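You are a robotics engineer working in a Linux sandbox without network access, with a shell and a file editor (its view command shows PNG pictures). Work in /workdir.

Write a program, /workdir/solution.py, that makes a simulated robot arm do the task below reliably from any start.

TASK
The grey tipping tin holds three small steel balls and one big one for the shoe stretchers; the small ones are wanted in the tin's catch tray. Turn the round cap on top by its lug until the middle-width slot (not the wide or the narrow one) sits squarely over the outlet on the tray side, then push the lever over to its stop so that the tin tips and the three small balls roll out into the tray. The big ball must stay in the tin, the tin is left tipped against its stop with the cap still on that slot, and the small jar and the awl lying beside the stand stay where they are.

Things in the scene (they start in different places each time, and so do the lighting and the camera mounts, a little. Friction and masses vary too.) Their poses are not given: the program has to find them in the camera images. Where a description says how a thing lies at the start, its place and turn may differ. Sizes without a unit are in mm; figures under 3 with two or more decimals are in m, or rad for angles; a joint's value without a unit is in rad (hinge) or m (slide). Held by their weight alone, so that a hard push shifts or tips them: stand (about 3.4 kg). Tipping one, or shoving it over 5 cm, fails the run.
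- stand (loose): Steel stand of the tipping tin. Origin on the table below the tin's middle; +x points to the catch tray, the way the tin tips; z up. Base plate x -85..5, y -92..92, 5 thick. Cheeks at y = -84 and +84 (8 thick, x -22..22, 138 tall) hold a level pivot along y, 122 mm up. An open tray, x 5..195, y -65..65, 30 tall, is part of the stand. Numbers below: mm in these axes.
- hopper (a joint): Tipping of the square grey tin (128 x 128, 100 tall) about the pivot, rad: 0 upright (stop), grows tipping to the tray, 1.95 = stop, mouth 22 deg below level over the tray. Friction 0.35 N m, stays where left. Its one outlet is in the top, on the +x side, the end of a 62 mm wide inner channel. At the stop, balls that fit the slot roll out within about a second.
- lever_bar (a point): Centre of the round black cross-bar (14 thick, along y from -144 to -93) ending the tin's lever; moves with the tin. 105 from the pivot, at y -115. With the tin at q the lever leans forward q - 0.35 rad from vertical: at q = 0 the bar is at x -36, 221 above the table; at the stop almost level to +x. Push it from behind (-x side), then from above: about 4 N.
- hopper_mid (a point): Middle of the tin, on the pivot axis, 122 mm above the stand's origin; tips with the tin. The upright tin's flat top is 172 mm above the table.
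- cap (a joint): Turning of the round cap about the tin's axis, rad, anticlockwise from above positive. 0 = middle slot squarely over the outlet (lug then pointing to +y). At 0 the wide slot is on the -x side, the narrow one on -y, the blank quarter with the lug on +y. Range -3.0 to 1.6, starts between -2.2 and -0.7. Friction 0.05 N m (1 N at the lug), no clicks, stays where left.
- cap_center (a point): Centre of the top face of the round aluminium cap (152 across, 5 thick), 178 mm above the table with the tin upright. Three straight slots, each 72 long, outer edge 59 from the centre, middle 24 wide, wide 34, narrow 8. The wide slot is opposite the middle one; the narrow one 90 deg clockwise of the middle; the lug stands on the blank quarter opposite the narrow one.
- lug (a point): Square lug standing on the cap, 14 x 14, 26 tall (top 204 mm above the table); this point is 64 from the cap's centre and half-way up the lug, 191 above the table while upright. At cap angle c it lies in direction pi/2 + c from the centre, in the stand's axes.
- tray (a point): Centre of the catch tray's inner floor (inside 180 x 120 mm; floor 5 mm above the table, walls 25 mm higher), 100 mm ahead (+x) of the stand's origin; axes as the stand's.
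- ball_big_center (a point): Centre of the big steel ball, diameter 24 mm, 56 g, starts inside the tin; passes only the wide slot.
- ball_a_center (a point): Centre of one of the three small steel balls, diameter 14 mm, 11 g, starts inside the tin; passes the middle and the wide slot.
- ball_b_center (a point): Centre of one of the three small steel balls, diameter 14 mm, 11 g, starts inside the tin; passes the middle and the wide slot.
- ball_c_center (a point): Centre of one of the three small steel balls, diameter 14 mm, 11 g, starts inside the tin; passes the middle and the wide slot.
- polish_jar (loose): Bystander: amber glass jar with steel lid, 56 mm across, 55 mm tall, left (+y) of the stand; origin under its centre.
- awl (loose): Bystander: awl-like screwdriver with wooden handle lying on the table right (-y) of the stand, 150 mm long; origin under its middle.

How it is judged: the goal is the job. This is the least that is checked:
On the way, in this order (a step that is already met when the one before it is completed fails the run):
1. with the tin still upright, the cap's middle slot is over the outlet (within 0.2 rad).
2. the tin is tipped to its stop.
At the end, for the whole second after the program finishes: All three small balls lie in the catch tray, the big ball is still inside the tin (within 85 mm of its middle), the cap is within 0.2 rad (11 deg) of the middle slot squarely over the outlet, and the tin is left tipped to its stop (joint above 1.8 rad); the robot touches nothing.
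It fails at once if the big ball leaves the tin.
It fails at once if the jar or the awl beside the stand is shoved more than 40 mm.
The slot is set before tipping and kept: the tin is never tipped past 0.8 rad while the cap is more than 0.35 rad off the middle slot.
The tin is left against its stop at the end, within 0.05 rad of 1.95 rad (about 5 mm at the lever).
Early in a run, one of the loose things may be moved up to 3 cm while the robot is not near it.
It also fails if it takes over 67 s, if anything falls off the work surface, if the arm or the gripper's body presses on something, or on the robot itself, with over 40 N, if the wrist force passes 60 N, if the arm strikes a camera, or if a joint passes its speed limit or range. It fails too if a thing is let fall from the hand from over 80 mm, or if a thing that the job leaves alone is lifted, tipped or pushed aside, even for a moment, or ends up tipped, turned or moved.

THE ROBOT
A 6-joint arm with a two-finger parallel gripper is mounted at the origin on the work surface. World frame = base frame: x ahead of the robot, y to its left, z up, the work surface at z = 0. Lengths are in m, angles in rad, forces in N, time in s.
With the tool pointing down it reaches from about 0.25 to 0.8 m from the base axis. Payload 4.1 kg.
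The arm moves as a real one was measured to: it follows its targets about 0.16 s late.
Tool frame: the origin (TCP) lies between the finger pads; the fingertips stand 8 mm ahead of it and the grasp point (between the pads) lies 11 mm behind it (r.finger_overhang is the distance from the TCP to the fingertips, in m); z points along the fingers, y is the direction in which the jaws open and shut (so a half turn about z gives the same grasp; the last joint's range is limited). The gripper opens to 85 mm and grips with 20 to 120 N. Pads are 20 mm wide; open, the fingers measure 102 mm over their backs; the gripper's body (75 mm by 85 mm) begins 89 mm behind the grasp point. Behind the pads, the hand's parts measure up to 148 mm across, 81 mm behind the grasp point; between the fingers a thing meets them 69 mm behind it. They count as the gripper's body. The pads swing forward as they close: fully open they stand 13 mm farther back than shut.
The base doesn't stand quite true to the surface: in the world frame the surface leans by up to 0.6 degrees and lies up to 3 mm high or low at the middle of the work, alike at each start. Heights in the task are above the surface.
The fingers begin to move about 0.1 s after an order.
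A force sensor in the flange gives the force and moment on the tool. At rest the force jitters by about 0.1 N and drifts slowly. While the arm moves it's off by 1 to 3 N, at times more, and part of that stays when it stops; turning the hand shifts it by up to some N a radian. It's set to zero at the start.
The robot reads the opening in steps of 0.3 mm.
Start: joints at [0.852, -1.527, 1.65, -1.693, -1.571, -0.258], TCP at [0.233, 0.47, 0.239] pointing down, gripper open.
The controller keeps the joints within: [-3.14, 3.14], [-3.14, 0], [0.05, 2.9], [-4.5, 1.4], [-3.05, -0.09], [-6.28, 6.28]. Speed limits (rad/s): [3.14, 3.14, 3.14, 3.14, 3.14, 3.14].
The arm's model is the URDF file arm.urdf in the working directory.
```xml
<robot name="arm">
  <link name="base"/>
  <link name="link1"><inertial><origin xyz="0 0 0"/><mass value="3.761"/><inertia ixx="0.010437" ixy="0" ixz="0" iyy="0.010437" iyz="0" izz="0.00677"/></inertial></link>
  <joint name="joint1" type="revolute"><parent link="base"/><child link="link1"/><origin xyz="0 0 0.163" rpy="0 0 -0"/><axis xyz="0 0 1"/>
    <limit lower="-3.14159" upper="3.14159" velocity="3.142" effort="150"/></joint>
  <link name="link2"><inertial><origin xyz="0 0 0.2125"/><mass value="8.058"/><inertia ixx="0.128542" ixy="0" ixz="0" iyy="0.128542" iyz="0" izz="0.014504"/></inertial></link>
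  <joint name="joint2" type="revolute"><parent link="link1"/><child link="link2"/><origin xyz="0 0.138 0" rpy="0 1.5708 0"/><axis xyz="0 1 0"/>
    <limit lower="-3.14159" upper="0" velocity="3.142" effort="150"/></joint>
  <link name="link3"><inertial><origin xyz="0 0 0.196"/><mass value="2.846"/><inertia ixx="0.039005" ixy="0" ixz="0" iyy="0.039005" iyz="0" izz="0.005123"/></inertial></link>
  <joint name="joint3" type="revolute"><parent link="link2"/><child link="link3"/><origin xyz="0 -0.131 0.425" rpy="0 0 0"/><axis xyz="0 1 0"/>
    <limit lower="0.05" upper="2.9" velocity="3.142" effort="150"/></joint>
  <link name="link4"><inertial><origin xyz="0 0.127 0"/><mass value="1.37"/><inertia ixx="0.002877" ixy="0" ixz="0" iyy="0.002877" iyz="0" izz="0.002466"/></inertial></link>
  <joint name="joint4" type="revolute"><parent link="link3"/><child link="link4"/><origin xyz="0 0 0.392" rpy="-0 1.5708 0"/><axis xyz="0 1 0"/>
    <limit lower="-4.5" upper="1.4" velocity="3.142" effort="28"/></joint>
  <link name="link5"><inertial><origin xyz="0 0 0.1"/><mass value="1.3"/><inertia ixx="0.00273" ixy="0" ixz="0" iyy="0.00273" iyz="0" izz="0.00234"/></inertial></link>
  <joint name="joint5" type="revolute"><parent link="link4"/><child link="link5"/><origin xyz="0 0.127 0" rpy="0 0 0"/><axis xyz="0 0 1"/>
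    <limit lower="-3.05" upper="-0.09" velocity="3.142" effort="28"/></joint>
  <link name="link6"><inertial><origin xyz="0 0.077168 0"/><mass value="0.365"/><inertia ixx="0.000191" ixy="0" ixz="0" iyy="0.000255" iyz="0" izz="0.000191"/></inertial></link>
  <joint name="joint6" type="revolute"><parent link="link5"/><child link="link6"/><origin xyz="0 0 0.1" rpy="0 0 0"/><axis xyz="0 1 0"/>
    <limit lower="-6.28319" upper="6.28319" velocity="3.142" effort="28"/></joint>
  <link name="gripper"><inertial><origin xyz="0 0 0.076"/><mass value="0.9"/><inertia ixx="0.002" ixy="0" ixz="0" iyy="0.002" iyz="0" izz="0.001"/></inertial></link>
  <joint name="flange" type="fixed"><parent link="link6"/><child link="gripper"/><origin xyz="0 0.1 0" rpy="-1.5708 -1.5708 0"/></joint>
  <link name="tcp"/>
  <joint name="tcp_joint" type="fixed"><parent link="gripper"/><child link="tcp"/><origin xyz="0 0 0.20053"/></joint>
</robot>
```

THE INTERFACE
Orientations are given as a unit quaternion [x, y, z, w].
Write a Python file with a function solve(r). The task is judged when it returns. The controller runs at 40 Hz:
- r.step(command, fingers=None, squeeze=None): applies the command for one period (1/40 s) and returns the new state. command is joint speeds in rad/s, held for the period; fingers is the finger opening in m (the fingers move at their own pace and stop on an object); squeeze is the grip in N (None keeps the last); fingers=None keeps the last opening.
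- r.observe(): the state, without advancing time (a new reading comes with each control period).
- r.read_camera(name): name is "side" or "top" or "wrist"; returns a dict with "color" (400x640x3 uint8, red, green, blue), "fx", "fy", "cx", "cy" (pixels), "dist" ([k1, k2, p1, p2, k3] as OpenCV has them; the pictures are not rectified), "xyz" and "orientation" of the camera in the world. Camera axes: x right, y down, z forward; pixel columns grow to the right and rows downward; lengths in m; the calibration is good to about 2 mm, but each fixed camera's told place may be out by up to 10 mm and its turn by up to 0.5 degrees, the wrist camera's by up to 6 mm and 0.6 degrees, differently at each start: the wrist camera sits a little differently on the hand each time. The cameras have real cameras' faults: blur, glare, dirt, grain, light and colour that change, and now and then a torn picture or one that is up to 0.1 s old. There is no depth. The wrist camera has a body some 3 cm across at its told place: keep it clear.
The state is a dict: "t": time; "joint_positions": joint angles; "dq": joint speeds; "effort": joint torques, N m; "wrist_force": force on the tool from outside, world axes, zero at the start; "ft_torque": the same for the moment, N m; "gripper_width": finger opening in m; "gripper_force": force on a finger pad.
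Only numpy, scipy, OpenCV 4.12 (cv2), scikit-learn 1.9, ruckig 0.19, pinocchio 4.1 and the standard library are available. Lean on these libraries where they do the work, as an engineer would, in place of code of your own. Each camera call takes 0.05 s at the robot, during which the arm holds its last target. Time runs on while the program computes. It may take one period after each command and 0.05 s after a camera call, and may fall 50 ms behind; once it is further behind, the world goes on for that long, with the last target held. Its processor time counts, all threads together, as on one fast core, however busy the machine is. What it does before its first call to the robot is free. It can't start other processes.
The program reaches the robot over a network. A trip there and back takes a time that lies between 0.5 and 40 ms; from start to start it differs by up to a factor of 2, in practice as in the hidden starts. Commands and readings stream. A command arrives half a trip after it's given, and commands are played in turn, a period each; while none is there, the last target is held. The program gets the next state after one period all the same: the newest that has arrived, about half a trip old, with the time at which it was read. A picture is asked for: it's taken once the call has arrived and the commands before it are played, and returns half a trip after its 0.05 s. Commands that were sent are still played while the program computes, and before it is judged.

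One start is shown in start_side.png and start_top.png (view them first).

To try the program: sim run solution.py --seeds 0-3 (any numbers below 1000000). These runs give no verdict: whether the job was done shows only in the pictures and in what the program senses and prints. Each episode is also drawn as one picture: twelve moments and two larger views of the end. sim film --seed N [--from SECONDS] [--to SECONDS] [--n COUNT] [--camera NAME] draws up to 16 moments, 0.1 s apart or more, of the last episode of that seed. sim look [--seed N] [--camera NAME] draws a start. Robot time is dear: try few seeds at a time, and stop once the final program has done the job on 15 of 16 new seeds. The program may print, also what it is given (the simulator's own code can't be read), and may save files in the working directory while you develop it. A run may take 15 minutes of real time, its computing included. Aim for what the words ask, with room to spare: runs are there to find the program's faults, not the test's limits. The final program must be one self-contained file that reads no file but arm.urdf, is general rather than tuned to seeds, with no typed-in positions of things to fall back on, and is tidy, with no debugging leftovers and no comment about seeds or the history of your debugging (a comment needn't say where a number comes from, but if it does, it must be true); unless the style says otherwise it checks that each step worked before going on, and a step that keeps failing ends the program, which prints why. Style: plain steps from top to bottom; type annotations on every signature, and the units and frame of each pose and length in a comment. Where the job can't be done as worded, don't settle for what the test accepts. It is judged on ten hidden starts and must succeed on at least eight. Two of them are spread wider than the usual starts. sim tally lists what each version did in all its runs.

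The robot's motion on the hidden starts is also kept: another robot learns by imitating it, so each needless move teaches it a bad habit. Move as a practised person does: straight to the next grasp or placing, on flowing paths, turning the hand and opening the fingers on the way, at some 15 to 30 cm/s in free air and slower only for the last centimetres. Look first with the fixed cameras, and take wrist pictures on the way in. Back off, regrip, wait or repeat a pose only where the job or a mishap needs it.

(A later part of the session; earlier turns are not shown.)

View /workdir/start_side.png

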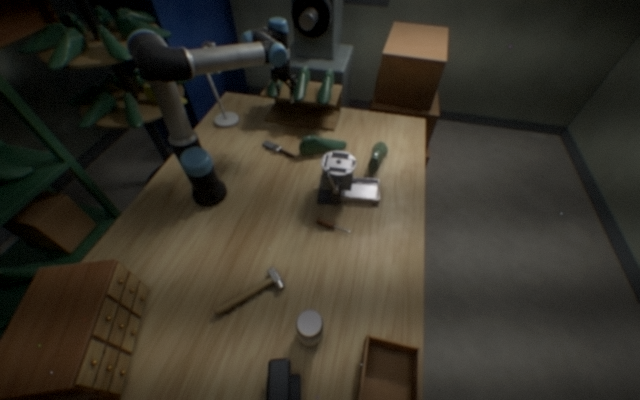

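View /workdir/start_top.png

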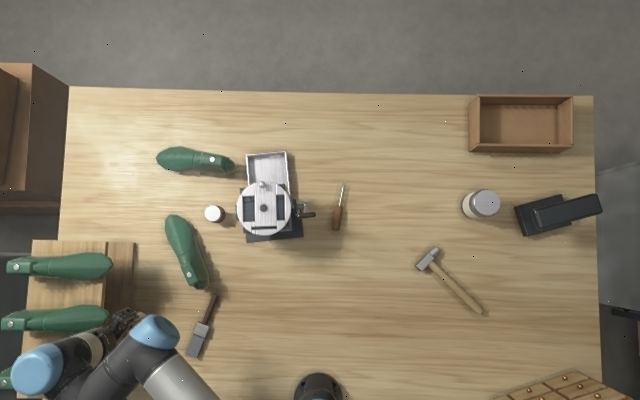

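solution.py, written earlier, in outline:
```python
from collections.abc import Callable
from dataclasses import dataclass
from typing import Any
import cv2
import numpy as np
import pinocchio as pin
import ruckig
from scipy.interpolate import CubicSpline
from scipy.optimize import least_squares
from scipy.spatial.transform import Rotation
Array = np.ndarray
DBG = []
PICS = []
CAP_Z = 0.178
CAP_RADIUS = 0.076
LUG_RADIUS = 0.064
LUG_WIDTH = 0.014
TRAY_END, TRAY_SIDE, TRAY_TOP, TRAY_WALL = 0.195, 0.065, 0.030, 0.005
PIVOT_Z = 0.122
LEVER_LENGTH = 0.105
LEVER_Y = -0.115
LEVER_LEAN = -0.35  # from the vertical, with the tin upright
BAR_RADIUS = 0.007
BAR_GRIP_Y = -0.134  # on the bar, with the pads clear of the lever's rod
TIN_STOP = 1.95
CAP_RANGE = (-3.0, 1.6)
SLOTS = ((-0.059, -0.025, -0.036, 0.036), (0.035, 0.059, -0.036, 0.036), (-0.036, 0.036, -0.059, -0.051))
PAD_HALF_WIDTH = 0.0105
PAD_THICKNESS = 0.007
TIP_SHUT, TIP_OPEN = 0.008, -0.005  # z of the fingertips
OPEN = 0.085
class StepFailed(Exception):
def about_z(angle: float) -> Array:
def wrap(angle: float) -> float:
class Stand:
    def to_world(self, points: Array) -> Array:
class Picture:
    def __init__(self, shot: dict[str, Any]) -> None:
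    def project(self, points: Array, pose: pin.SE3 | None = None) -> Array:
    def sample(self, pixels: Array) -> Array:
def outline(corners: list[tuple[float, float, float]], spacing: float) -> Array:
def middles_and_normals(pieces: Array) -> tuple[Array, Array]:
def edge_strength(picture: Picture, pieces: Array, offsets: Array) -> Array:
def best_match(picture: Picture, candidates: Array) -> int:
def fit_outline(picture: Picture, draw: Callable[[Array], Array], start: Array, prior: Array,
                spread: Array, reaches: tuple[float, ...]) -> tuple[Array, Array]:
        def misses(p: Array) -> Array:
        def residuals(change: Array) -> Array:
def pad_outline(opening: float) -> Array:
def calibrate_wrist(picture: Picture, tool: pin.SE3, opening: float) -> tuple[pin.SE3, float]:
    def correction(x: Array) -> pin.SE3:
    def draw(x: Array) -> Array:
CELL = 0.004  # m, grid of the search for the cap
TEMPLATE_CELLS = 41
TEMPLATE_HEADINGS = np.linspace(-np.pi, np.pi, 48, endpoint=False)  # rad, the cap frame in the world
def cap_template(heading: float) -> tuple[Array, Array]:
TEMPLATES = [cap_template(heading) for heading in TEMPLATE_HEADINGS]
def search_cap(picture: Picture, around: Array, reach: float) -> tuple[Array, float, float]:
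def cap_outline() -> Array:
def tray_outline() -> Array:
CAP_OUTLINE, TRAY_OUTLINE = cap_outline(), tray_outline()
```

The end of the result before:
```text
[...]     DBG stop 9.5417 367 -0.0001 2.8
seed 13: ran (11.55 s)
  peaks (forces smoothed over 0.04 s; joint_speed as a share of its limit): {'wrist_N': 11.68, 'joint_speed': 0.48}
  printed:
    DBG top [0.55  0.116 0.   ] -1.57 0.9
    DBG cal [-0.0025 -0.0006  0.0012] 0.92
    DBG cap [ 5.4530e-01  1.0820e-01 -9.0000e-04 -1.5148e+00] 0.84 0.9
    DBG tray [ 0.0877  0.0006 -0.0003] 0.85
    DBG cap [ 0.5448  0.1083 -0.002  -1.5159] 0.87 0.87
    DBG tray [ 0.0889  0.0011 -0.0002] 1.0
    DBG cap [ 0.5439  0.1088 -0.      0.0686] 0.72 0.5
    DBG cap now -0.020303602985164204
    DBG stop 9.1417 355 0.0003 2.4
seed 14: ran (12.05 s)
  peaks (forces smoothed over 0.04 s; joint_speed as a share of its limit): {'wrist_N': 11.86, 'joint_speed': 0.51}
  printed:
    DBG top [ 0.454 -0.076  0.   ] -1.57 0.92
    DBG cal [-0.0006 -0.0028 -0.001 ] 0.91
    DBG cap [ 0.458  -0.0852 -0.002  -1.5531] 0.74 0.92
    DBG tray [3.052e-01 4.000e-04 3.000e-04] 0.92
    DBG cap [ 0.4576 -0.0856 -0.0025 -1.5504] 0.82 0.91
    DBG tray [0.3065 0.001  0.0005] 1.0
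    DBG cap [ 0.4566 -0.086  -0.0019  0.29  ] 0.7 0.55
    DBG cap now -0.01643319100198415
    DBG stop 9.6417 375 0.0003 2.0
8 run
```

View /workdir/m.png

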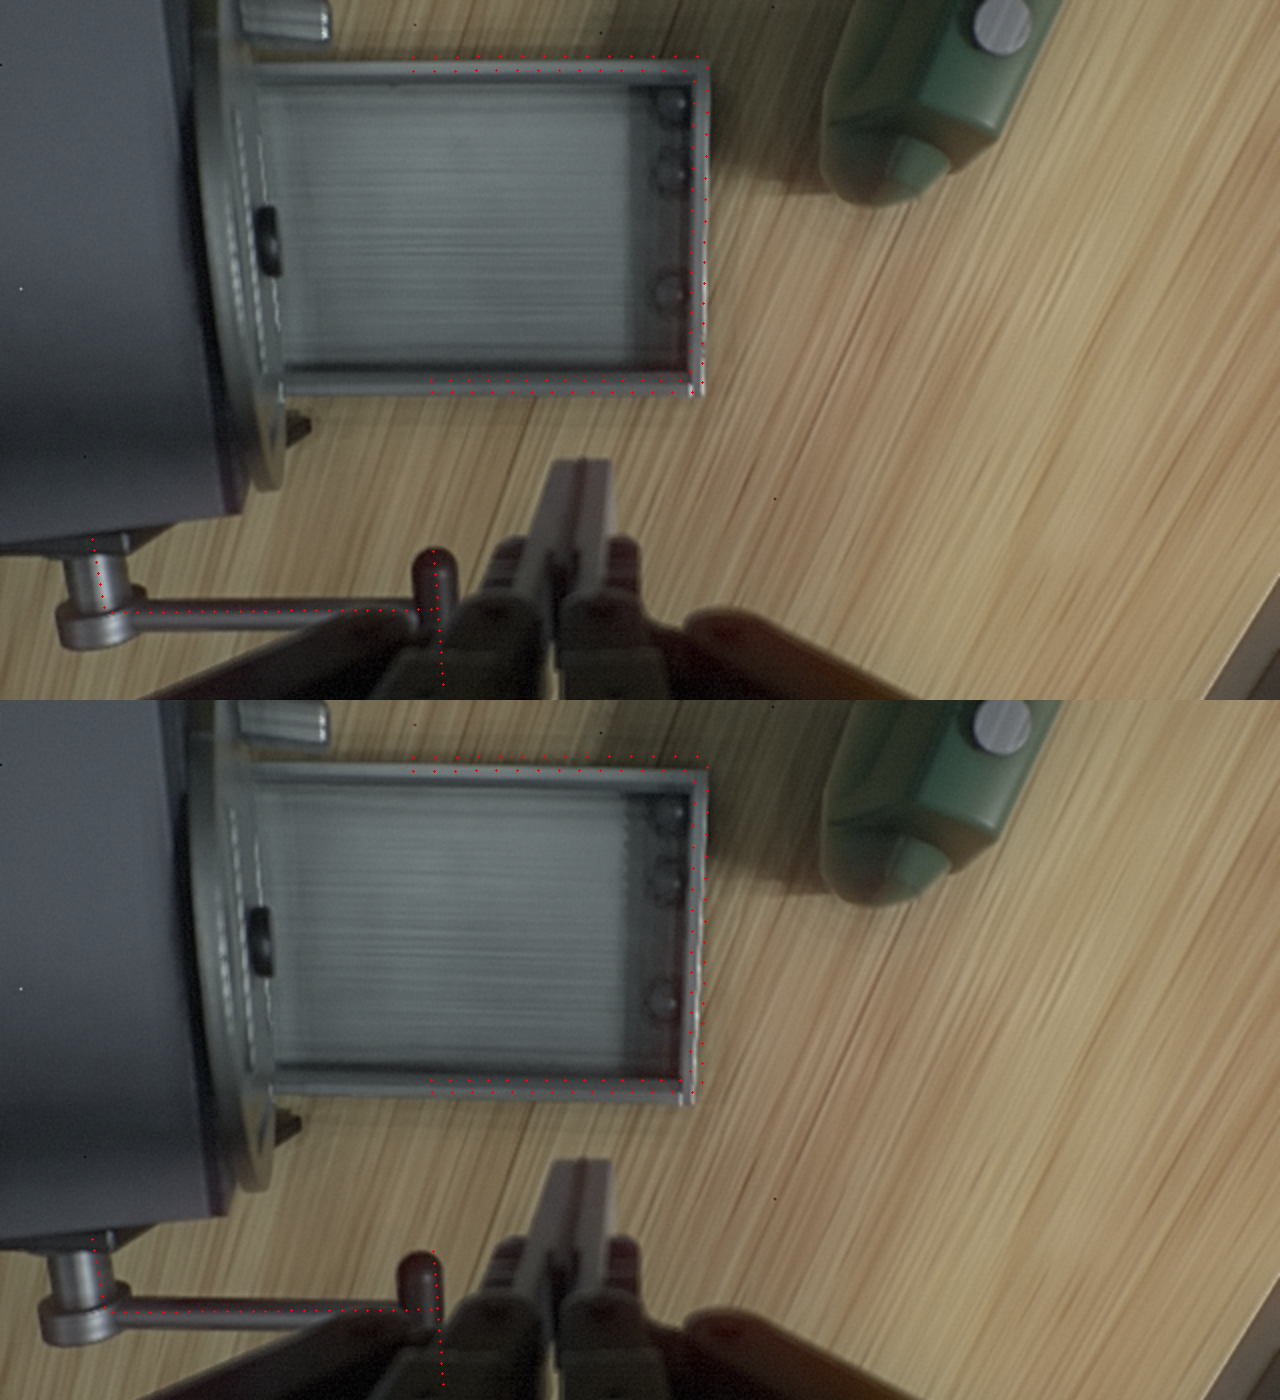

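```bash
cd /workdir; cat > bc.py <<'E'
import pickle,glob,cv2,numpy as np,os,sys
import solution as S,pinocchio as pin
def load(pat=('old/r_*','d/r_*')):
    out=[]
    for f in sum([sorted(glob.glob(p),key=os.path.getmtime) for p in pat],[]):
        D,P,st=pickle.load(open(f,'rb'))
        p=S.Picture(P[-1][0]);p.pose=pin.SE3(P[-1][1]);st=S.Stand(**st)
        if '0.5407' in f and False: continue
        def draw(x): return p.project(S.Stand(np.r_[x[:2],st.origin[2]],x[2],0).to_world(S.TRAY_OUTLINE))
        s0=np.r_[st.origin[:2],st.yaw]
        x,seen=S.fit_outline(p,draw,s0,s0,np.array([.005,.005,.03]),(8,4,2))
        out.append((f,p,S.Stand(np.r_[x[:2],st.origin[2]],x[2],0),x-s0,seen.mean()))
    return out
if __name__=='__main__':
    ims=[]
    for f,p,st,dx,seen in load():
        print(f,dx.round(4),round(seen,2))
        X,Y=np.meshgrid(np.arange(0,.2,.0005),np.arange(.07,-.07,-.0005))
        uv=p.project(st.to_world(np.stack([X,Y,X*0+.012],-1))).astype(np.float32)
        ims.append(cv2.remap(p.shot['color'][...,::-1].copy(),uv,None,cv2.INTER_CUBIC))
    while len(ims)%4:ims.append(ims[0]*0)
    cv2.imwrite('m.png',np.vstack([np.hstack(ims[i:i+4]) for i in range(0,len(ims),4)]))
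E
python3 bc.py
```

View /workdir/m.png

```text
old/r_0.4929_0.0499.pkl [ 0.0011 -0.0017  0.0039] 0.43
old/r_0.5156_-0.1077.pkl [-0.0011 -0.0022  0.0435] 0.8
old/r_0.4653_0.1856.pkl [ 0.0063 -0.003   0.0521] 1.0
old/r_0.5348_0.1255.pkl [ 0.0031 -0.0051  0.053 ] 0.95
old/r_0.6123_-0.0729.pkl [-0.0004 -0.0054  0.051 ] 0.97
old/r_0.6174_-0.0393.pkl [ 0.0035 -0.0054  0.0543] 0.98
old/r_0.5407_0.1825.pkl [ 0.0008  0.0003 -0.0004] 0.8
d/r_0.4653_0.1856.pkl [-0.0026  0.0037 -0.023 ] 0.86
d/r_0.5578_0.1860.pkl [-0.0001 -0.0015  0.0056] 0.97
d/r_0.5919_-0.0930.pkl [-0.0003  0.0013 -0.002 ] 0.84
d/r_0.5422_-0.0226.pkl [-0.0004  0.0001 -0.0014] 0.95
d/r_0.5293_0.0631.pkl [ 0.0005  0.0004 -0.0007] 0.77
d/r_0.5766_-0.0977.pkl [ 0.001  -0.0004  0.0035] 0.97
d/r_0.5448_0.1083.pkl [0.0005 0.0012 0.0024] 0.85
d/r_0.5454_0.1228.pkl [ 0.0008 -0.0005 -0.0002] 0.84
d/r_0.4576_-0.0856.pkl [ 0.0003 -0.0007  0.0024] 0.83
```

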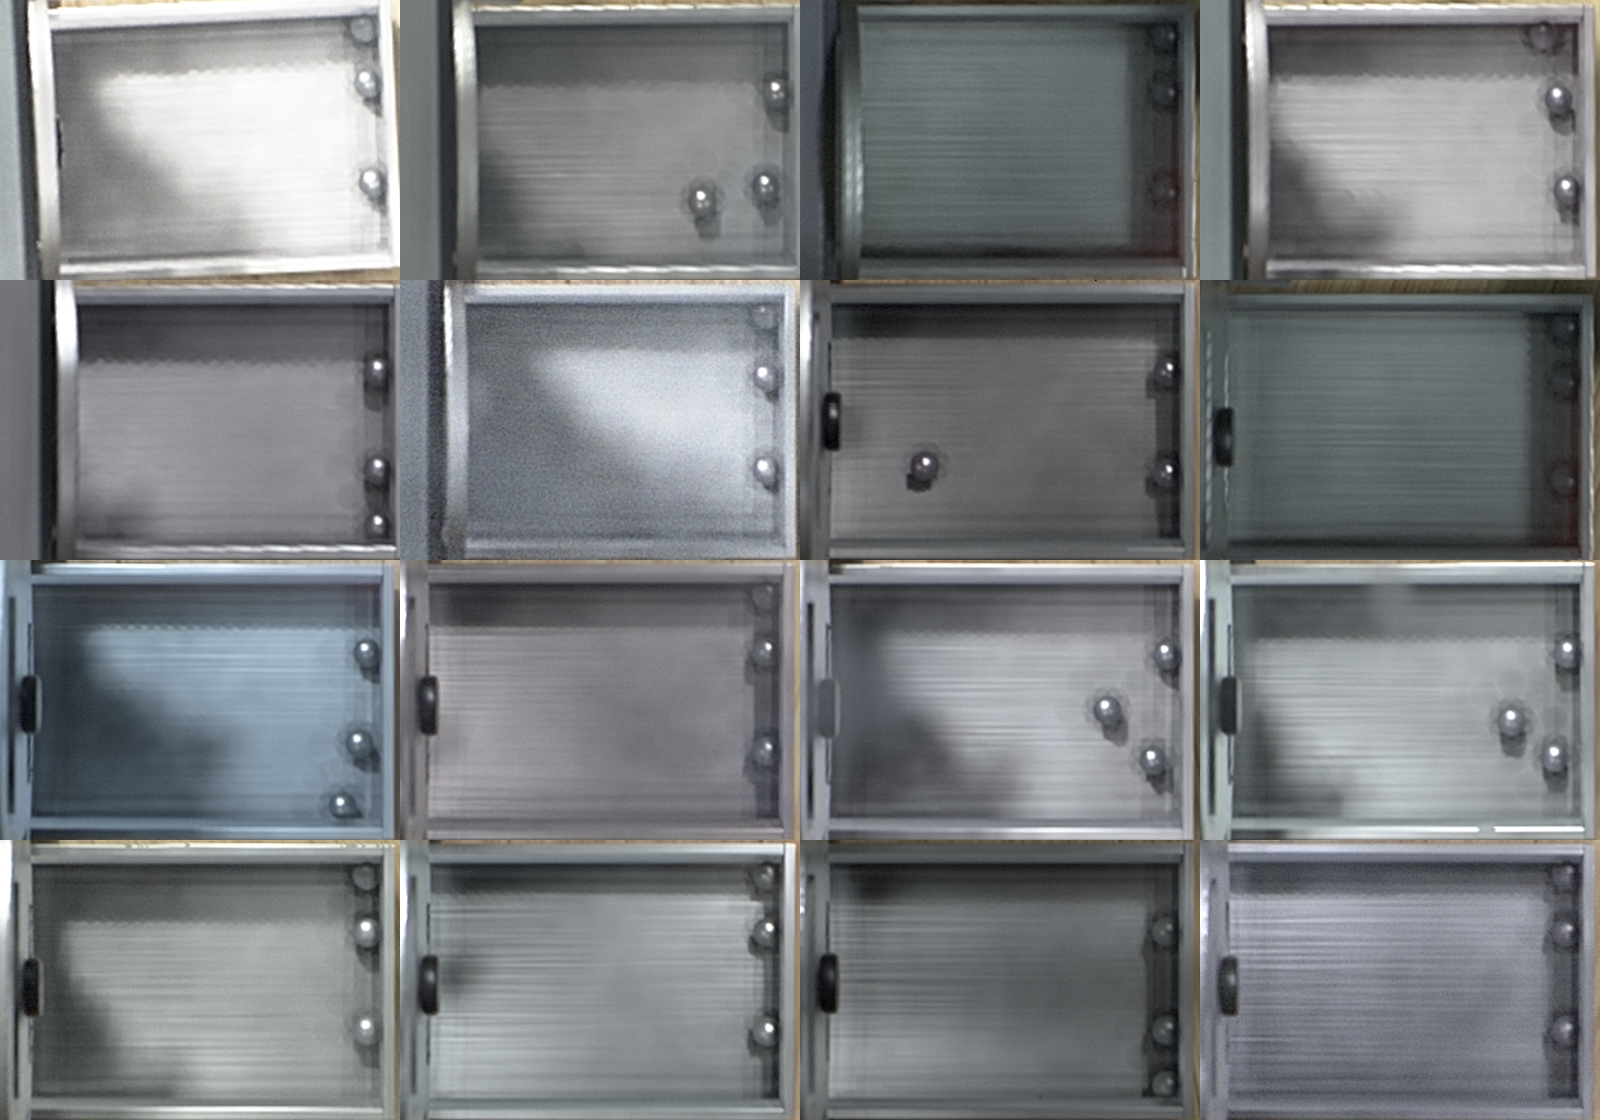

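```bash
cd /workdir; cat > bd.py <<'E'
from bc import *
from scipy import ndimage as ni
data=load()[1:]
def plan(p,st):
    X,Y=np.meshgrid(np.arange(.010,.2,.001),np.arange(-.07,.0701,.001),indexing='ij')
    return np.log(p.sample(p.project(st.to_world(np.stack([X,Y,X*0+.012],-1))))[...,0]+10),X,Y
def peaks(s,X,Y,n=5):
    s=np.where((X>.032)&(X<.186)&(abs(Y)<.056),s,-9);o=[]
    for _ in range(n):
        k=np.unravel_index(s.argmax(),s.shape);o.append((s[k],X[k],Y[k]));s[np.hypot(X-X[k],Y-Y[k])<.012]=-9
    return np.array(o)
def ring(L,ri,ro,q,sub,outer=None):
    if sub:
        L=L-np.median(L[:,12:-12],1,keepdims=True)
    A=np.arange(16)*np.pi/8
    def sh(r,a): return cv2.warpAffine(L,np.float32([[1,0,r*np.cos(a)],[0,1,r*np.sin(a)]]),L.shape[::-1],borderMode=cv2.BORDER_REPLICATE)
    d=np.array([sh(ri,a)-np.min([sh(r,a) for r in ro],0) for a in A])
    return np.sort(d,0)[q[0]:q[1]].mean(0)
if __name__=='__main__':
  pl=[plan(p,st) for f,p,st,*_ in data]
  for sub in (0,1):
   for ri in (2,3,4,5):
    for ro in ((6.5,),(7.5,),(6,7,8)):
     for q in ((0,4),(2,6),(4,8)):
      P=np.array([peaks(ring(L,ri,ro,q,sub),X,Y)[:,0] for L,X,Y in pl])
      print(sub,ri,ro,q,'third min %.3f  %.3f  fourth max %.3f'%(*np.sort(P[:,2])[:2],P[:,3].max()))
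E
python3 bd.py
```

```text
0 2 (6.5,) (0, 4) third min 0.024  0.074  fourth max 0.057
0 2 (6.5,) (2, 6) third min 0.070  0.133  fourth max 0.110
0 2 (6.5,) (4, 8) third min 0.146  0.158  fourth max 0.213
0 2 (7.5,) (0, 4) third min 0.023  0.039  fourth max 0.049
0 2 (7.5,) (2, 6) third min 0.067  0.143  fourth max 0.140
0 2 (7.5,) (4, 8) third min 0.154  0.172  fourth max 0.297
0 2 (6, 7, 8) (0, 4) third min 0.038  0.092  fourth max 0.065
0 2 (6, 7, 8) (2, 6) third min 0.097  0.164  fourth max 0.176
0 2 (6, 7, 8) (4, 8) third min 0.182  0.196  fourth max 0.342
0 3 (6.5,) (0, 4) third min 0.022  0.025  fourth max 0.033
0 3 (6.5,) (2, 6) third min 0.058  0.101  fourth max 0.067
0 3 (6.5,) (4, 8) third min 0.143  0.144  fourth max 0.210
0 3 (7.5,) (0, 4) third min 0.015  0.017  fourth max 0.033
0 3 (7.5,) (2, 6) third min 0.058  0.063  fourth max 0.124
0 3 (7.5,) (4, 8) third min 0.154  0.160  fourth max 0.235
0 3 (6, 7, 8) (0, 4) third min 0.034  0.055  fourth max 0.049
0 3 (6, 7, 8) (2, 6) third min 0.095  0.146  fourth max 0.166
0 3 (6, 7, 8) (4, 8) third min 0.182  0.188  fourth max 0.292
0 4 (6.5,) (0, 4) third min 0.010  0.012  fourth max 0.024
0 4 (6.5,) (2, 6) third min 0.028  0.034  fourth max 0.055
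0 4 (6.5,) (4, 8) third min 0.081  0.090  fourth max 0.126
0 4 (7.5,) (0, 4) third min 0.007  0.008  fourth max 0.020
0 4 (7.5,) (2, 6) third min 0.023  0.026  fourth max 0.074
0 4 (7.5,) (4, 8) third min 0.056  0.081  fourth max 0.184
0 4 (6, 7, 8) (0, 4) third min 0.017  0.023  fourth max 0.029
0 4 (6, 7, 8) (2, 6) third min 0.047  0.047  fourth max 0.098
0 4 (6, 7, 8) (4, 8) third min 0.119  0.121  fourth max 0.260
0 5 (6.5,) (0, 4) third min 0.005  0.005  fourth max 0.013
0 5 (6.5,) (2, 6) third min 0.012  0.012  fourth max 0.031
0 5 (6.5,) (4, 8) third min 0.030  0.037  fourth max 0.090
0 5 (7.5,) (0, 4) third min 0.003  0.004  fourth max 0.014
0 5 (7.5,) (2, 6) third min 0.017  0.018  fourth max 0.050
0 5 (7.5,) (4, 8) third min 0.036  0.041  fourth max 0.174
0 5 (6, 7, 8) (0, 4) third min 0.010  0.010  fourth max 0.024
0 5 (6, 7, 8) (2, 6) third min 0.024  0.026  fourth max 0.063
0 5 (6, 7, 8) (4, 8) third min 0.053  0.054  fourth max 0.186
1 2 (6.5,) (0, 4) third min 0.067  0.067  fourth max 0.140
1 2 (6.5,) (2, 6) third min 0.088  0.100  fourth max 0.166
1 2 (6.5,) (4, 8) third min 0.120  0.144  fourth max 0.237
1 2 (7.5,) (0, 4) third min 0.073  0.077  fourth max 0.158
1 2 (7.5,) (2, 6) third min 0.117  0.125  fourth max 0.203
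1 2 (7.5,) (4, 8) third min 0.138  0.154  fourth max 0.245
1 2 (6, 7, 8) (0, 4) third min 0.078  0.083  fourth max 0.167
1 2 (6, 7, 8) (2, 6) third min 0.118  0.149  fourth max 0.218
1 2 (6, 7, 8) (4, 8) third min 0.160  0.178  fourth max 0.271
1 3 (6.5,) (0, 4) third min 0.028  0.052  fourth max 0.102
1 3 (6.5,) (2, 6) third min 0.074  0.077  fourth max 0.145
1 3 (6.5,) (4, 8) third min 0.126  0.133  fourth max 0.185
1 3 (7.5,) (0, 4) third min 0.034  0.039  fourth max 0.111
1 3 (7.5,) (2, 6) third min 0.071  0.088  fourth max 0.148
1 3 (7.5,) (4, 8) third min 0.152  0.154  fourth max 0.207
1 3 (6, 7, 8) (0, 4) third min 0.041  0.058  fourth max 0.133
1 3 (6, 7, 8) (2, 6) third min 0.095  0.112  fourth max 0.181
1 3 (6, 7, 8) (4, 8) third min 0.168  0.169  fourth max 0.238
1 4 (6.5,) (0, 4) third min 0.017  0.028  fourth max 0.074
1 4 (6.5,) (2, 6) third min 0.050  0.053  fourth max 0.095
1 4 (6.5,) (4, 8) third min 0.094  0.099  fourth max 0.145
1 4 (7.5,) (0, 4) third min 0.015  0.026  fourth max 0.066
1 4 (7.5,) (2, 6) third min 0.060  0.063  fourth max 0.105
1 4 (7.5,) (4, 8) third min 0.104  0.114  fourth max 0.177
1 4 (6, 7, 8) (0, 4) third min 0.030  0.038  fourth max 0.098
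1 4 (6, 7, 8) (2, 6) third min 0.068  0.084  fourth max 0.122
1 4 (6, 7, 8) (4, 8) third min 0.128  0.138  fourth max 0.196
1 5 (6.5,) (0, 4) third min 0.007  0.009  fourth max 0.026
1 5 (6.5,) (2, 6) third min 0.027  0.028  fourth max 0.051
1 5 (6.5,) (4, 8) third min 0.055  0.055  fourth max 0.082
1 5 (7.5,) (0, 4) third min 0.012  0.013  fourth max 0.036
1 5 (7.5,) (2, 6) third min 0.033  0.043  fourth max 0.052
1 5 (7.5,) (4, 8) third min 0.052  0.067  fourth max 0.104
1 5 (6, 7, 8) (0, 4) third min 0.016  0.025  fourth max 0.047
1 5 (6, 7, 8) (2, 6) third min 0.042  0.052  fourth max 0.079
1 5 (6, 7, 8) (4, 8) third min 0.065  0.081  fourth max 0.122
```

```bash
cd /workdir; cat > be.py <<'E'
from bd import *
pl=[plan(p,st) for f,p,st,*_ in data]
g=np.arange(-12,13.);U,V=np.meshgrid(g,g,indexing='ij');Rr=np.hypot(U,V)+1e-9
def dirs(L,r0,r1,eps,o=0,sg=0):
    if sg:L=cv2.GaussianBlur(L,(0,0),sg)
    gx,gy=np.gradient(L);n=np.hypot(gx,gy)+eps
    w=((Rr>=r0)&(Rr<=r1)).astype(float);w/=w.sum()
    w2=((Rr>=8)&(Rr<=10)).astype(float);w=w-o*w2/w2.sum()
    return -(cv2.filter2D(gx/n,-1,w*U/Rr)+cv2.filter2D(gy/n,-1,w*V/Rr))
res=[]
for r0,r1 in((1,5),(2,5),(2,6),(3,6),(4,6),(4,6.6),(3,7),(1,6.5)):
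  for eps in (.002,.005,.01,.02):
    for o in (0,.3,.6):
     for sg in (0,.8):
      P=np.array([peaks(dirs(L,r0,r1,eps,o,sg),X,Y)[:,0] for L,X,Y in pl])
      res.append((P[:,2].min()/P[:,3].max(),r0,r1,eps,o,sg,np.sort(P[:,2])[:3].round(2),np.sort(P[:,3])[-3:].round(2)))
res.sort(key=lambda r:-r[0])
for r in res[:14]:print(r)
ims=[]
for L,X,Y in pl:
    row=[]
    for s,x,y in peaks(dirs(L,*res[0][1:6]),X,Y,4):
        c=cv2.getRectSubPix(L,(27,27),((y+.07)*1e3,(x-.01)*1e3));c=cv2.resize(cv2.normalize(c,None,0,255,cv2.NORM_MINMAX).astype(np.uint8),(120,120),interpolation=cv2.INTER_CUBIC);cv2.putText(c,'%.2f'%s,(2,12),0,.45,255);row.append(c)
    ims.append(np.hstack(row))
cv2.imwrite('m.png',np.vstack([np.hstack(ims[i:i+3]) for i in range(0,15,3)]))
E
python3 be.py
```

View /workdir/m.png

```text
(np.float64(0.9526931926883001), 2, 6, 0.02, 0, 0.8, array([0.49, 0.52, 0.52]), array([0.5 , 0.51, 0.52]))
(np.float64(0.9467074874349174), 3, 7, 0.002, 0.3, 0.8, array([0.63, 0.65, 0.65]), array([0.65, 0.65, 0.66]))
(np.float64(0.94511847786641), 4, 6, 0.005, 0, 0.8, array([0.62, 0.63, 0.63]), array([0.63, 0.65, 0.66]))
(np.float64(0.9365405952124839), 3, 6, 0.02, 0, 0, array([0.49, 0.53, 0.53]), array([0.52, 0.52, 0.52]))
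(np.float64(0.9359890661614975), 3, 6, 0.02, 0, 0.8, array([0.51, 0.53, 0.55]), array([0.51, 0.52, 0.54]))
(np.float64(0.9333840515185816), 3, 7, 0.002, 0.6, 0, array([0.71, 0.75, 0.8 ]), array([0.74, 0.76, 0.76]))
(np.float64(0.9311154400405007), 4, 6.6, 0.002, 0.3, 0.8, array([0.63, 0.64, 0.66]), array([0.66, 0.66, 0.67]))
(np.float64(0.9291114783831439), 4, 6.6, 0.002, 0.6, 0, array([0.72, 0.79, 0.79]), array([0.77, 0.77, 0.77]))
(np.float64(0.9286930885353251), 4, 6.6, 0.002, 0.3, 0, array([0.62, 0.63, 0.64]), array([0.66, 0.67, 0.67]))
(np.float64(0.9204765995669362), 4, 6, 0.01, 0, 0, array([0.56, 0.57, 0.57]), array([0.58, 0.6 , 0.6 ]))
(np.float64(0.9184213018426919), 3, 7, 0.002, 0.3, 0, array([0.6 , 0.62, 0.63]), array([0.65, 0.65, 0.66]))
(np.float64(0.916124360320138), 3, 7, 0.02, 0.3, 0.8, array([0.45, 0.45, 0.48]), array([0.48, 0.49, 0.49]))
(np.float64(0.9139060145290179), 3, 7, 0.02, 0.3, 0, array([0.46, 0.47, 0.47]), array([0.48, 0.49, 0.5 ]))
(np.float64(0.9130219309071629), 3, 6, 0.01, 0, 0, array([0.54, 0.57, 0.59]), array([0.58, 0.59, 0.59]))
```

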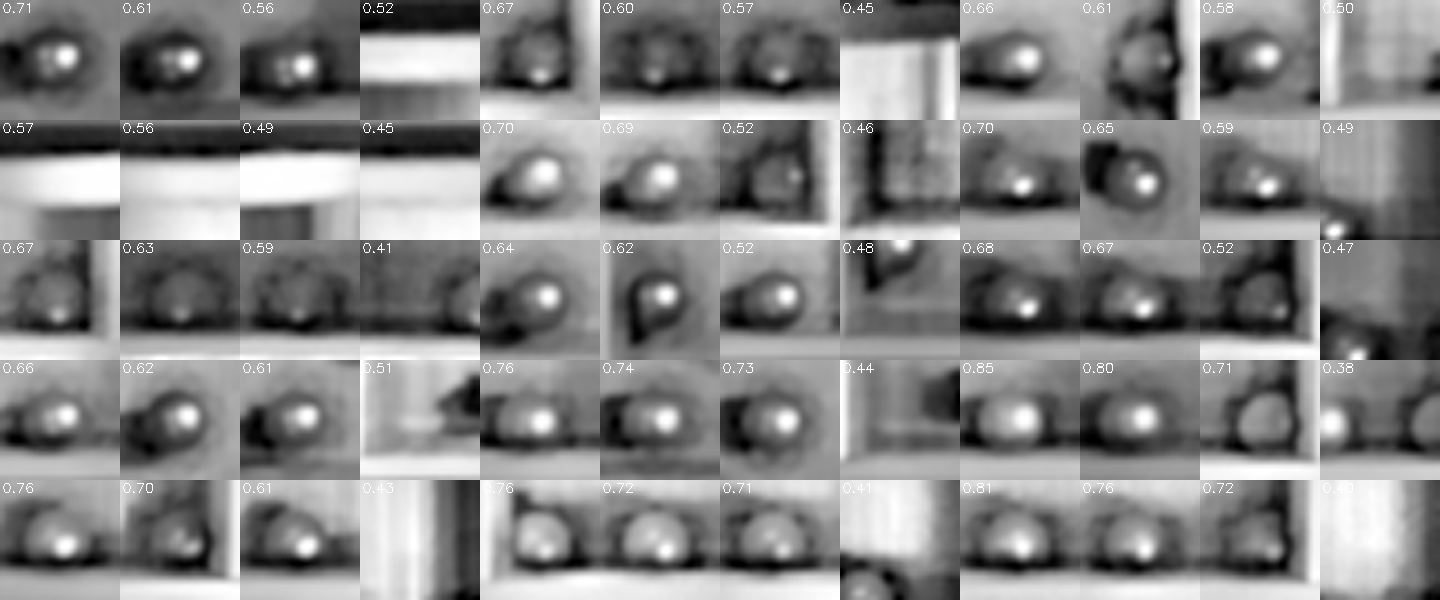

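```bash
cd /workdir; cat > be.py <<'E'
from bd import *
pl=[plan(p,st) for f,p,st,*_ in data]
g=np.arange(-12,13.);U,V=np.meshgrid(g,g,indexing='ij');Rr=np.hypot(U,V)+1e-9
def dirs(L,r0,r1,eps,o=0,sg=0):
    if sg:L=cv2.GaussianBlur(L,(0,0),sg)
    gx,gy=np.gradient(L);n=np.hypot(gx,gy)+eps
    d=[]
    for a in (-1,1):
      for b in (-1,1):
        w=((Rr>=r0)&(Rr<=r1))*np.maximum(a*U,0)*np.maximum(b*V,0)/Rr**2;w/=w.sum()
        m=np.minimum(-a*gx,-b*gy)/n
        d.append(cv2.filter2D(np.maximum(m,0) if o<3 else m,-1,w))
    d=np.sort(d,0)
    s=[d.mean(0),d[:2].mean(0),d[:3].mean(0)][o%3]
    s[:33]=-1
    return s
res=[]
for r0,r1 in((1,5),(2,5),(2,6),(3,6),(4,6),(4,6.6),(3,7),(1,6.5),(2,8)):
  for eps in (.002,.005,.01,.02,.04):
    for o in range(6):
     for sg in (0,.8):
      P=np.array([peaks(dirs(L,r0,r1,eps,o,sg),X,Y)[:,0] for L,X,Y in pl])
      res.append((round(P[:,2].min()/abs(P[:,3].max()),2),r0,r1,eps,o,sg,np.sort(P[:,2])[:4].round(3),np.sort(P[:,3])[-4:].round(3)))
res=[r for r in res if r[4]<3]
res.sort(key=lambda r:-r[0])
for r in res[:14]:print(r)
E
python3 be.py
```

```text
(np.float64(0.89), 4, 6, 0.002, 0, 0, array([0.25 , 0.263, 0.271, 0.272]), array([0.273, 0.273, 0.278, 0.282]))
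(np.float64(0.88), 4, 6, 0.04, 0, 0.8, array([0.157, 0.166, 0.169, 0.175]), array([0.163, 0.169, 0.172, 0.178]))
(np.float64(0.87), 4, 6.6, 0.002, 0, 0, array([0.225, 0.245, 0.246, 0.249]), array([0.252, 0.259, 0.259, 0.26 ]))
(np.float64(0.85), 3, 6, 0.002, 0, 0, array([0.232, 0.252, 0.255, 0.262]), array([0.269, 0.27 , 0.274, 0.274]))
(np.float64(0.85), 4, 6, 0.04, 2, 0.8, array([0.115, 0.121, 0.137, 0.142]), array([0.107, 0.11 , 0.126, 0.135]))
(np.float64(0.85), 4, 6.6, 0.04, 0, 0.8, array([0.141, 0.143, 0.145, 0.154]), array([0.155, 0.158, 0.162, 0.165]))
(np.float64(0.85), 3, 7, 0.002, 0, 0, array([0.214, 0.226, 0.231, 0.236]), array([0.243, 0.245, 0.25 , 0.253]))
(np.float64(0.84), 4, 6, 0.04, 0, 0, array([0.155, 0.167, 0.173, 0.174]), array([0.169, 0.17 , 0.172, 0.183]))
(np.float64(0.84), 4, 6.6, 0.04, 0, 0, array([0.137, 0.147, 0.147, 0.147]), array([0.15 , 0.155, 0.158, 0.163]))
(np.float64(0.83), 4, 6.6, 0.04, 2, 0.8, array([0.097, 0.1  , 0.113, 0.115]), array([0.1  , 0.105, 0.113, 0.116]))
(np.float64(0.83), 2, 8, 0.002, 0, 0, array([0.196, 0.196, 0.198, 0.206]), array([0.217, 0.219, 0.235, 0.237]))
(np.float64(0.83), 2, 8, 0.005, 0, 0.8, array([0.18 , 0.198, 0.206, 0.21 ]), array([0.207, 0.207, 0.21 , 0.217]))
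(np.float64(0.82), 4, 6, 0.002, 2, 0, array([0.198, 0.208, 0.229, 0.233]), array([0.229, 0.23 , 0.232, 0.242]))
(np.float64(0.82), 4, 6.6, 0.002, 0, 0.8, array([0.227, 0.252, 0.26 , 0.266]), array([0.271, 0.278, 0.278, 0.279]))
```

```bash
cd /workdir; cat > bf.py <<'E'
from bd import *
pl=[plan(p,st) for f,p,st,*_ in data]
g=np.arange(-12,13.);U,V=np.meshgrid(g,g,indexing='ij');Rr=np.hypot(U,V)+1e-9
def conv(L,r0,r1,eps,sg):
    if sg:L=cv2.GaussianBlur(L,(0,0),sg)
    gx,gy=np.gradient(L);n=np.hypot(gx,gy)+eps
    w=((Rr>=r0)&(Rr<=r1)).astype(float);w/=w.sum()
    return -cv2.filter2D(gx/n,-1,w*U/Rr),-cv2.filter2D(gy/n,-1,w*V/Rr)
def cut(s): s=s.copy();s[:33]=-1;return s
truth=[peaks(cut(sum(conv(L,2,6,.02,.8))),X,Y,3)[:,1:] for L,X,Y in pl]
def ev(fn):
    pos=[];neg=[]
    for (L,X,Y),T in zip(pl,truth):
        s=cut(fn(L));near=np.zeros(s.shape,bool)
        for x,y in T:
            d=np.hypot(X-x,Y-y);pos.append(s[d<.004].max());near|=d<.012
        neg.append(peaks(np.where(near,-9,s),X,Y,1)[0,0])
    return np.sort(pos)[:4].round(3),np.sort(neg)[-4:].round(3)
if __name__=='__main__':
  res=[]
  for r0,r1 in((1,5),(2,6),(3,6),(1,6.5),(3,7)):
   for eps in (.005,.01,.02,.04):
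    for sg in (0,.8):
      for nm,fn in (('sum',lambda L:sum(conv(L,r0,r1,eps,sg))),('min',lambda L:np.minimum(*conv(L,r0,r1,eps,sg))),('geo',lambda L:np.sqrt(np.prod(np.maximum(conv(L,r0,r1,eps,sg),0),0)))):
        p,n=ev(fn);res.append((round(p[0]/n[-1],2),nm,r0,r1,eps,sg,p,n))
  for ri in (0,1,2,3):
   for ro in ((6,),(6.5,),(6,7),(5,6,7)):
    for q in ((0,4),(0,6),(2,6),(0,8)):
      p,n=ev(lambda L:ring(L,ri,ro,q,0));res.append((round(p[0]/n[-1],2),'ring',ri,ro,q,p,n))
      p,n=ev(lambda L:np.sqrt(np.maximum(ring(L,ri,ro,q,0),0))*sum(conv(L,2,6,.02,.8)));res.append((round(p[0]/n[-1],2),'both',ri,ro,q,p,n))
  res.sort(key=lambda r:-r[0])
  for k in ('sum','min','geo','ring','both'):
    for r in [r for r in res if r[1]==k][:4]:print(*r)
E
python3 bf.py
```

```text
0.69 sum 3 6 0.005 0 [0.487 0.511 0.589 0.612] [0.618 0.633 0.653 0.708]
0.69 sum 3 6 0.01 0 [0.435 0.451 0.565 0.586] [0.564 0.584 0.588 0.631]
0.69 sum 3 6 0.02 0 [0.362 0.37  0.525 0.541] [0.49  0.499 0.52  0.521]
0.68 sum 2 6 0.01 0 [0.423 0.425 0.543 0.56 ] [0.553 0.571 0.572 0.625]
0.73 min 3 6 0.005 0 [0.226 0.238 0.242 0.254] [0.288 0.298 0.3   0.309]
0.72 min 2 6 0.01 0 [0.194 0.199 0.2   0.217] [0.249 0.254 0.268 0.268]
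0.72 min 3 6 0.01 0 [0.2   0.209 0.232 0.248] [0.254 0.262 0.272 0.278]
0.71 min 2 6 0.02 0 [0.159 0.167 0.177 0.2  ] [0.207 0.216 0.22  0.223]
0.7 geo 3 6 0.005 0 [0.243 0.245 0.29  0.306] [0.302 0.314 0.326 0.347]
0.7 geo 3 6 0.01 0 [0.216 0.219 0.278 0.293] [0.269 0.292 0.292 0.309]
0.69 geo 2 6 0.01 0 [0.21  0.212 0.266 0.27 ] [0.27  0.276 0.283 0.303]
0.69 geo 3 6 0.02 0 [0.178 0.181 0.258 0.271] [0.23  0.244 0.256 0.258]
0.33 ring 3 (6,) (0, 8) [0.02  0.023 0.097 0.1  ] [0.051 0.06  0.06  0.06 ]
0.33 ring 3 (5, 6, 7) (2, 6) [0.026 0.031 0.13  0.157] [0.073 0.075 0.078 0.08 ]
0.33 ring 3 (5, 6, 7) (0, 8) [0.028 0.031 0.123 0.153] [0.067 0.074 0.084 0.085]
0.3 ring 3 (6, 7) (2, 6) [0.023 0.031 0.13  0.157] [0.069 0.069 0.07  0.077]
0.38 both 3 (5, 6, 7) (2, 6) [0.051 0.059 0.205 0.213] [0.117 0.127 0.132 0.134]
0.37 both 3 (6,) (0, 8) [0.045 0.052 0.162 0.182] [0.104 0.116 0.121 0.123]
0.37 both 3 (6, 7) (2, 6) [0.049 0.059 0.205 0.213] [0.113 0.125 0.132 0.134]
0.37 both 3 (5, 6, 7) (0, 8) [0.053 0.06  0.2   0.208] [0.114 0.129 0.13  0.142]
```

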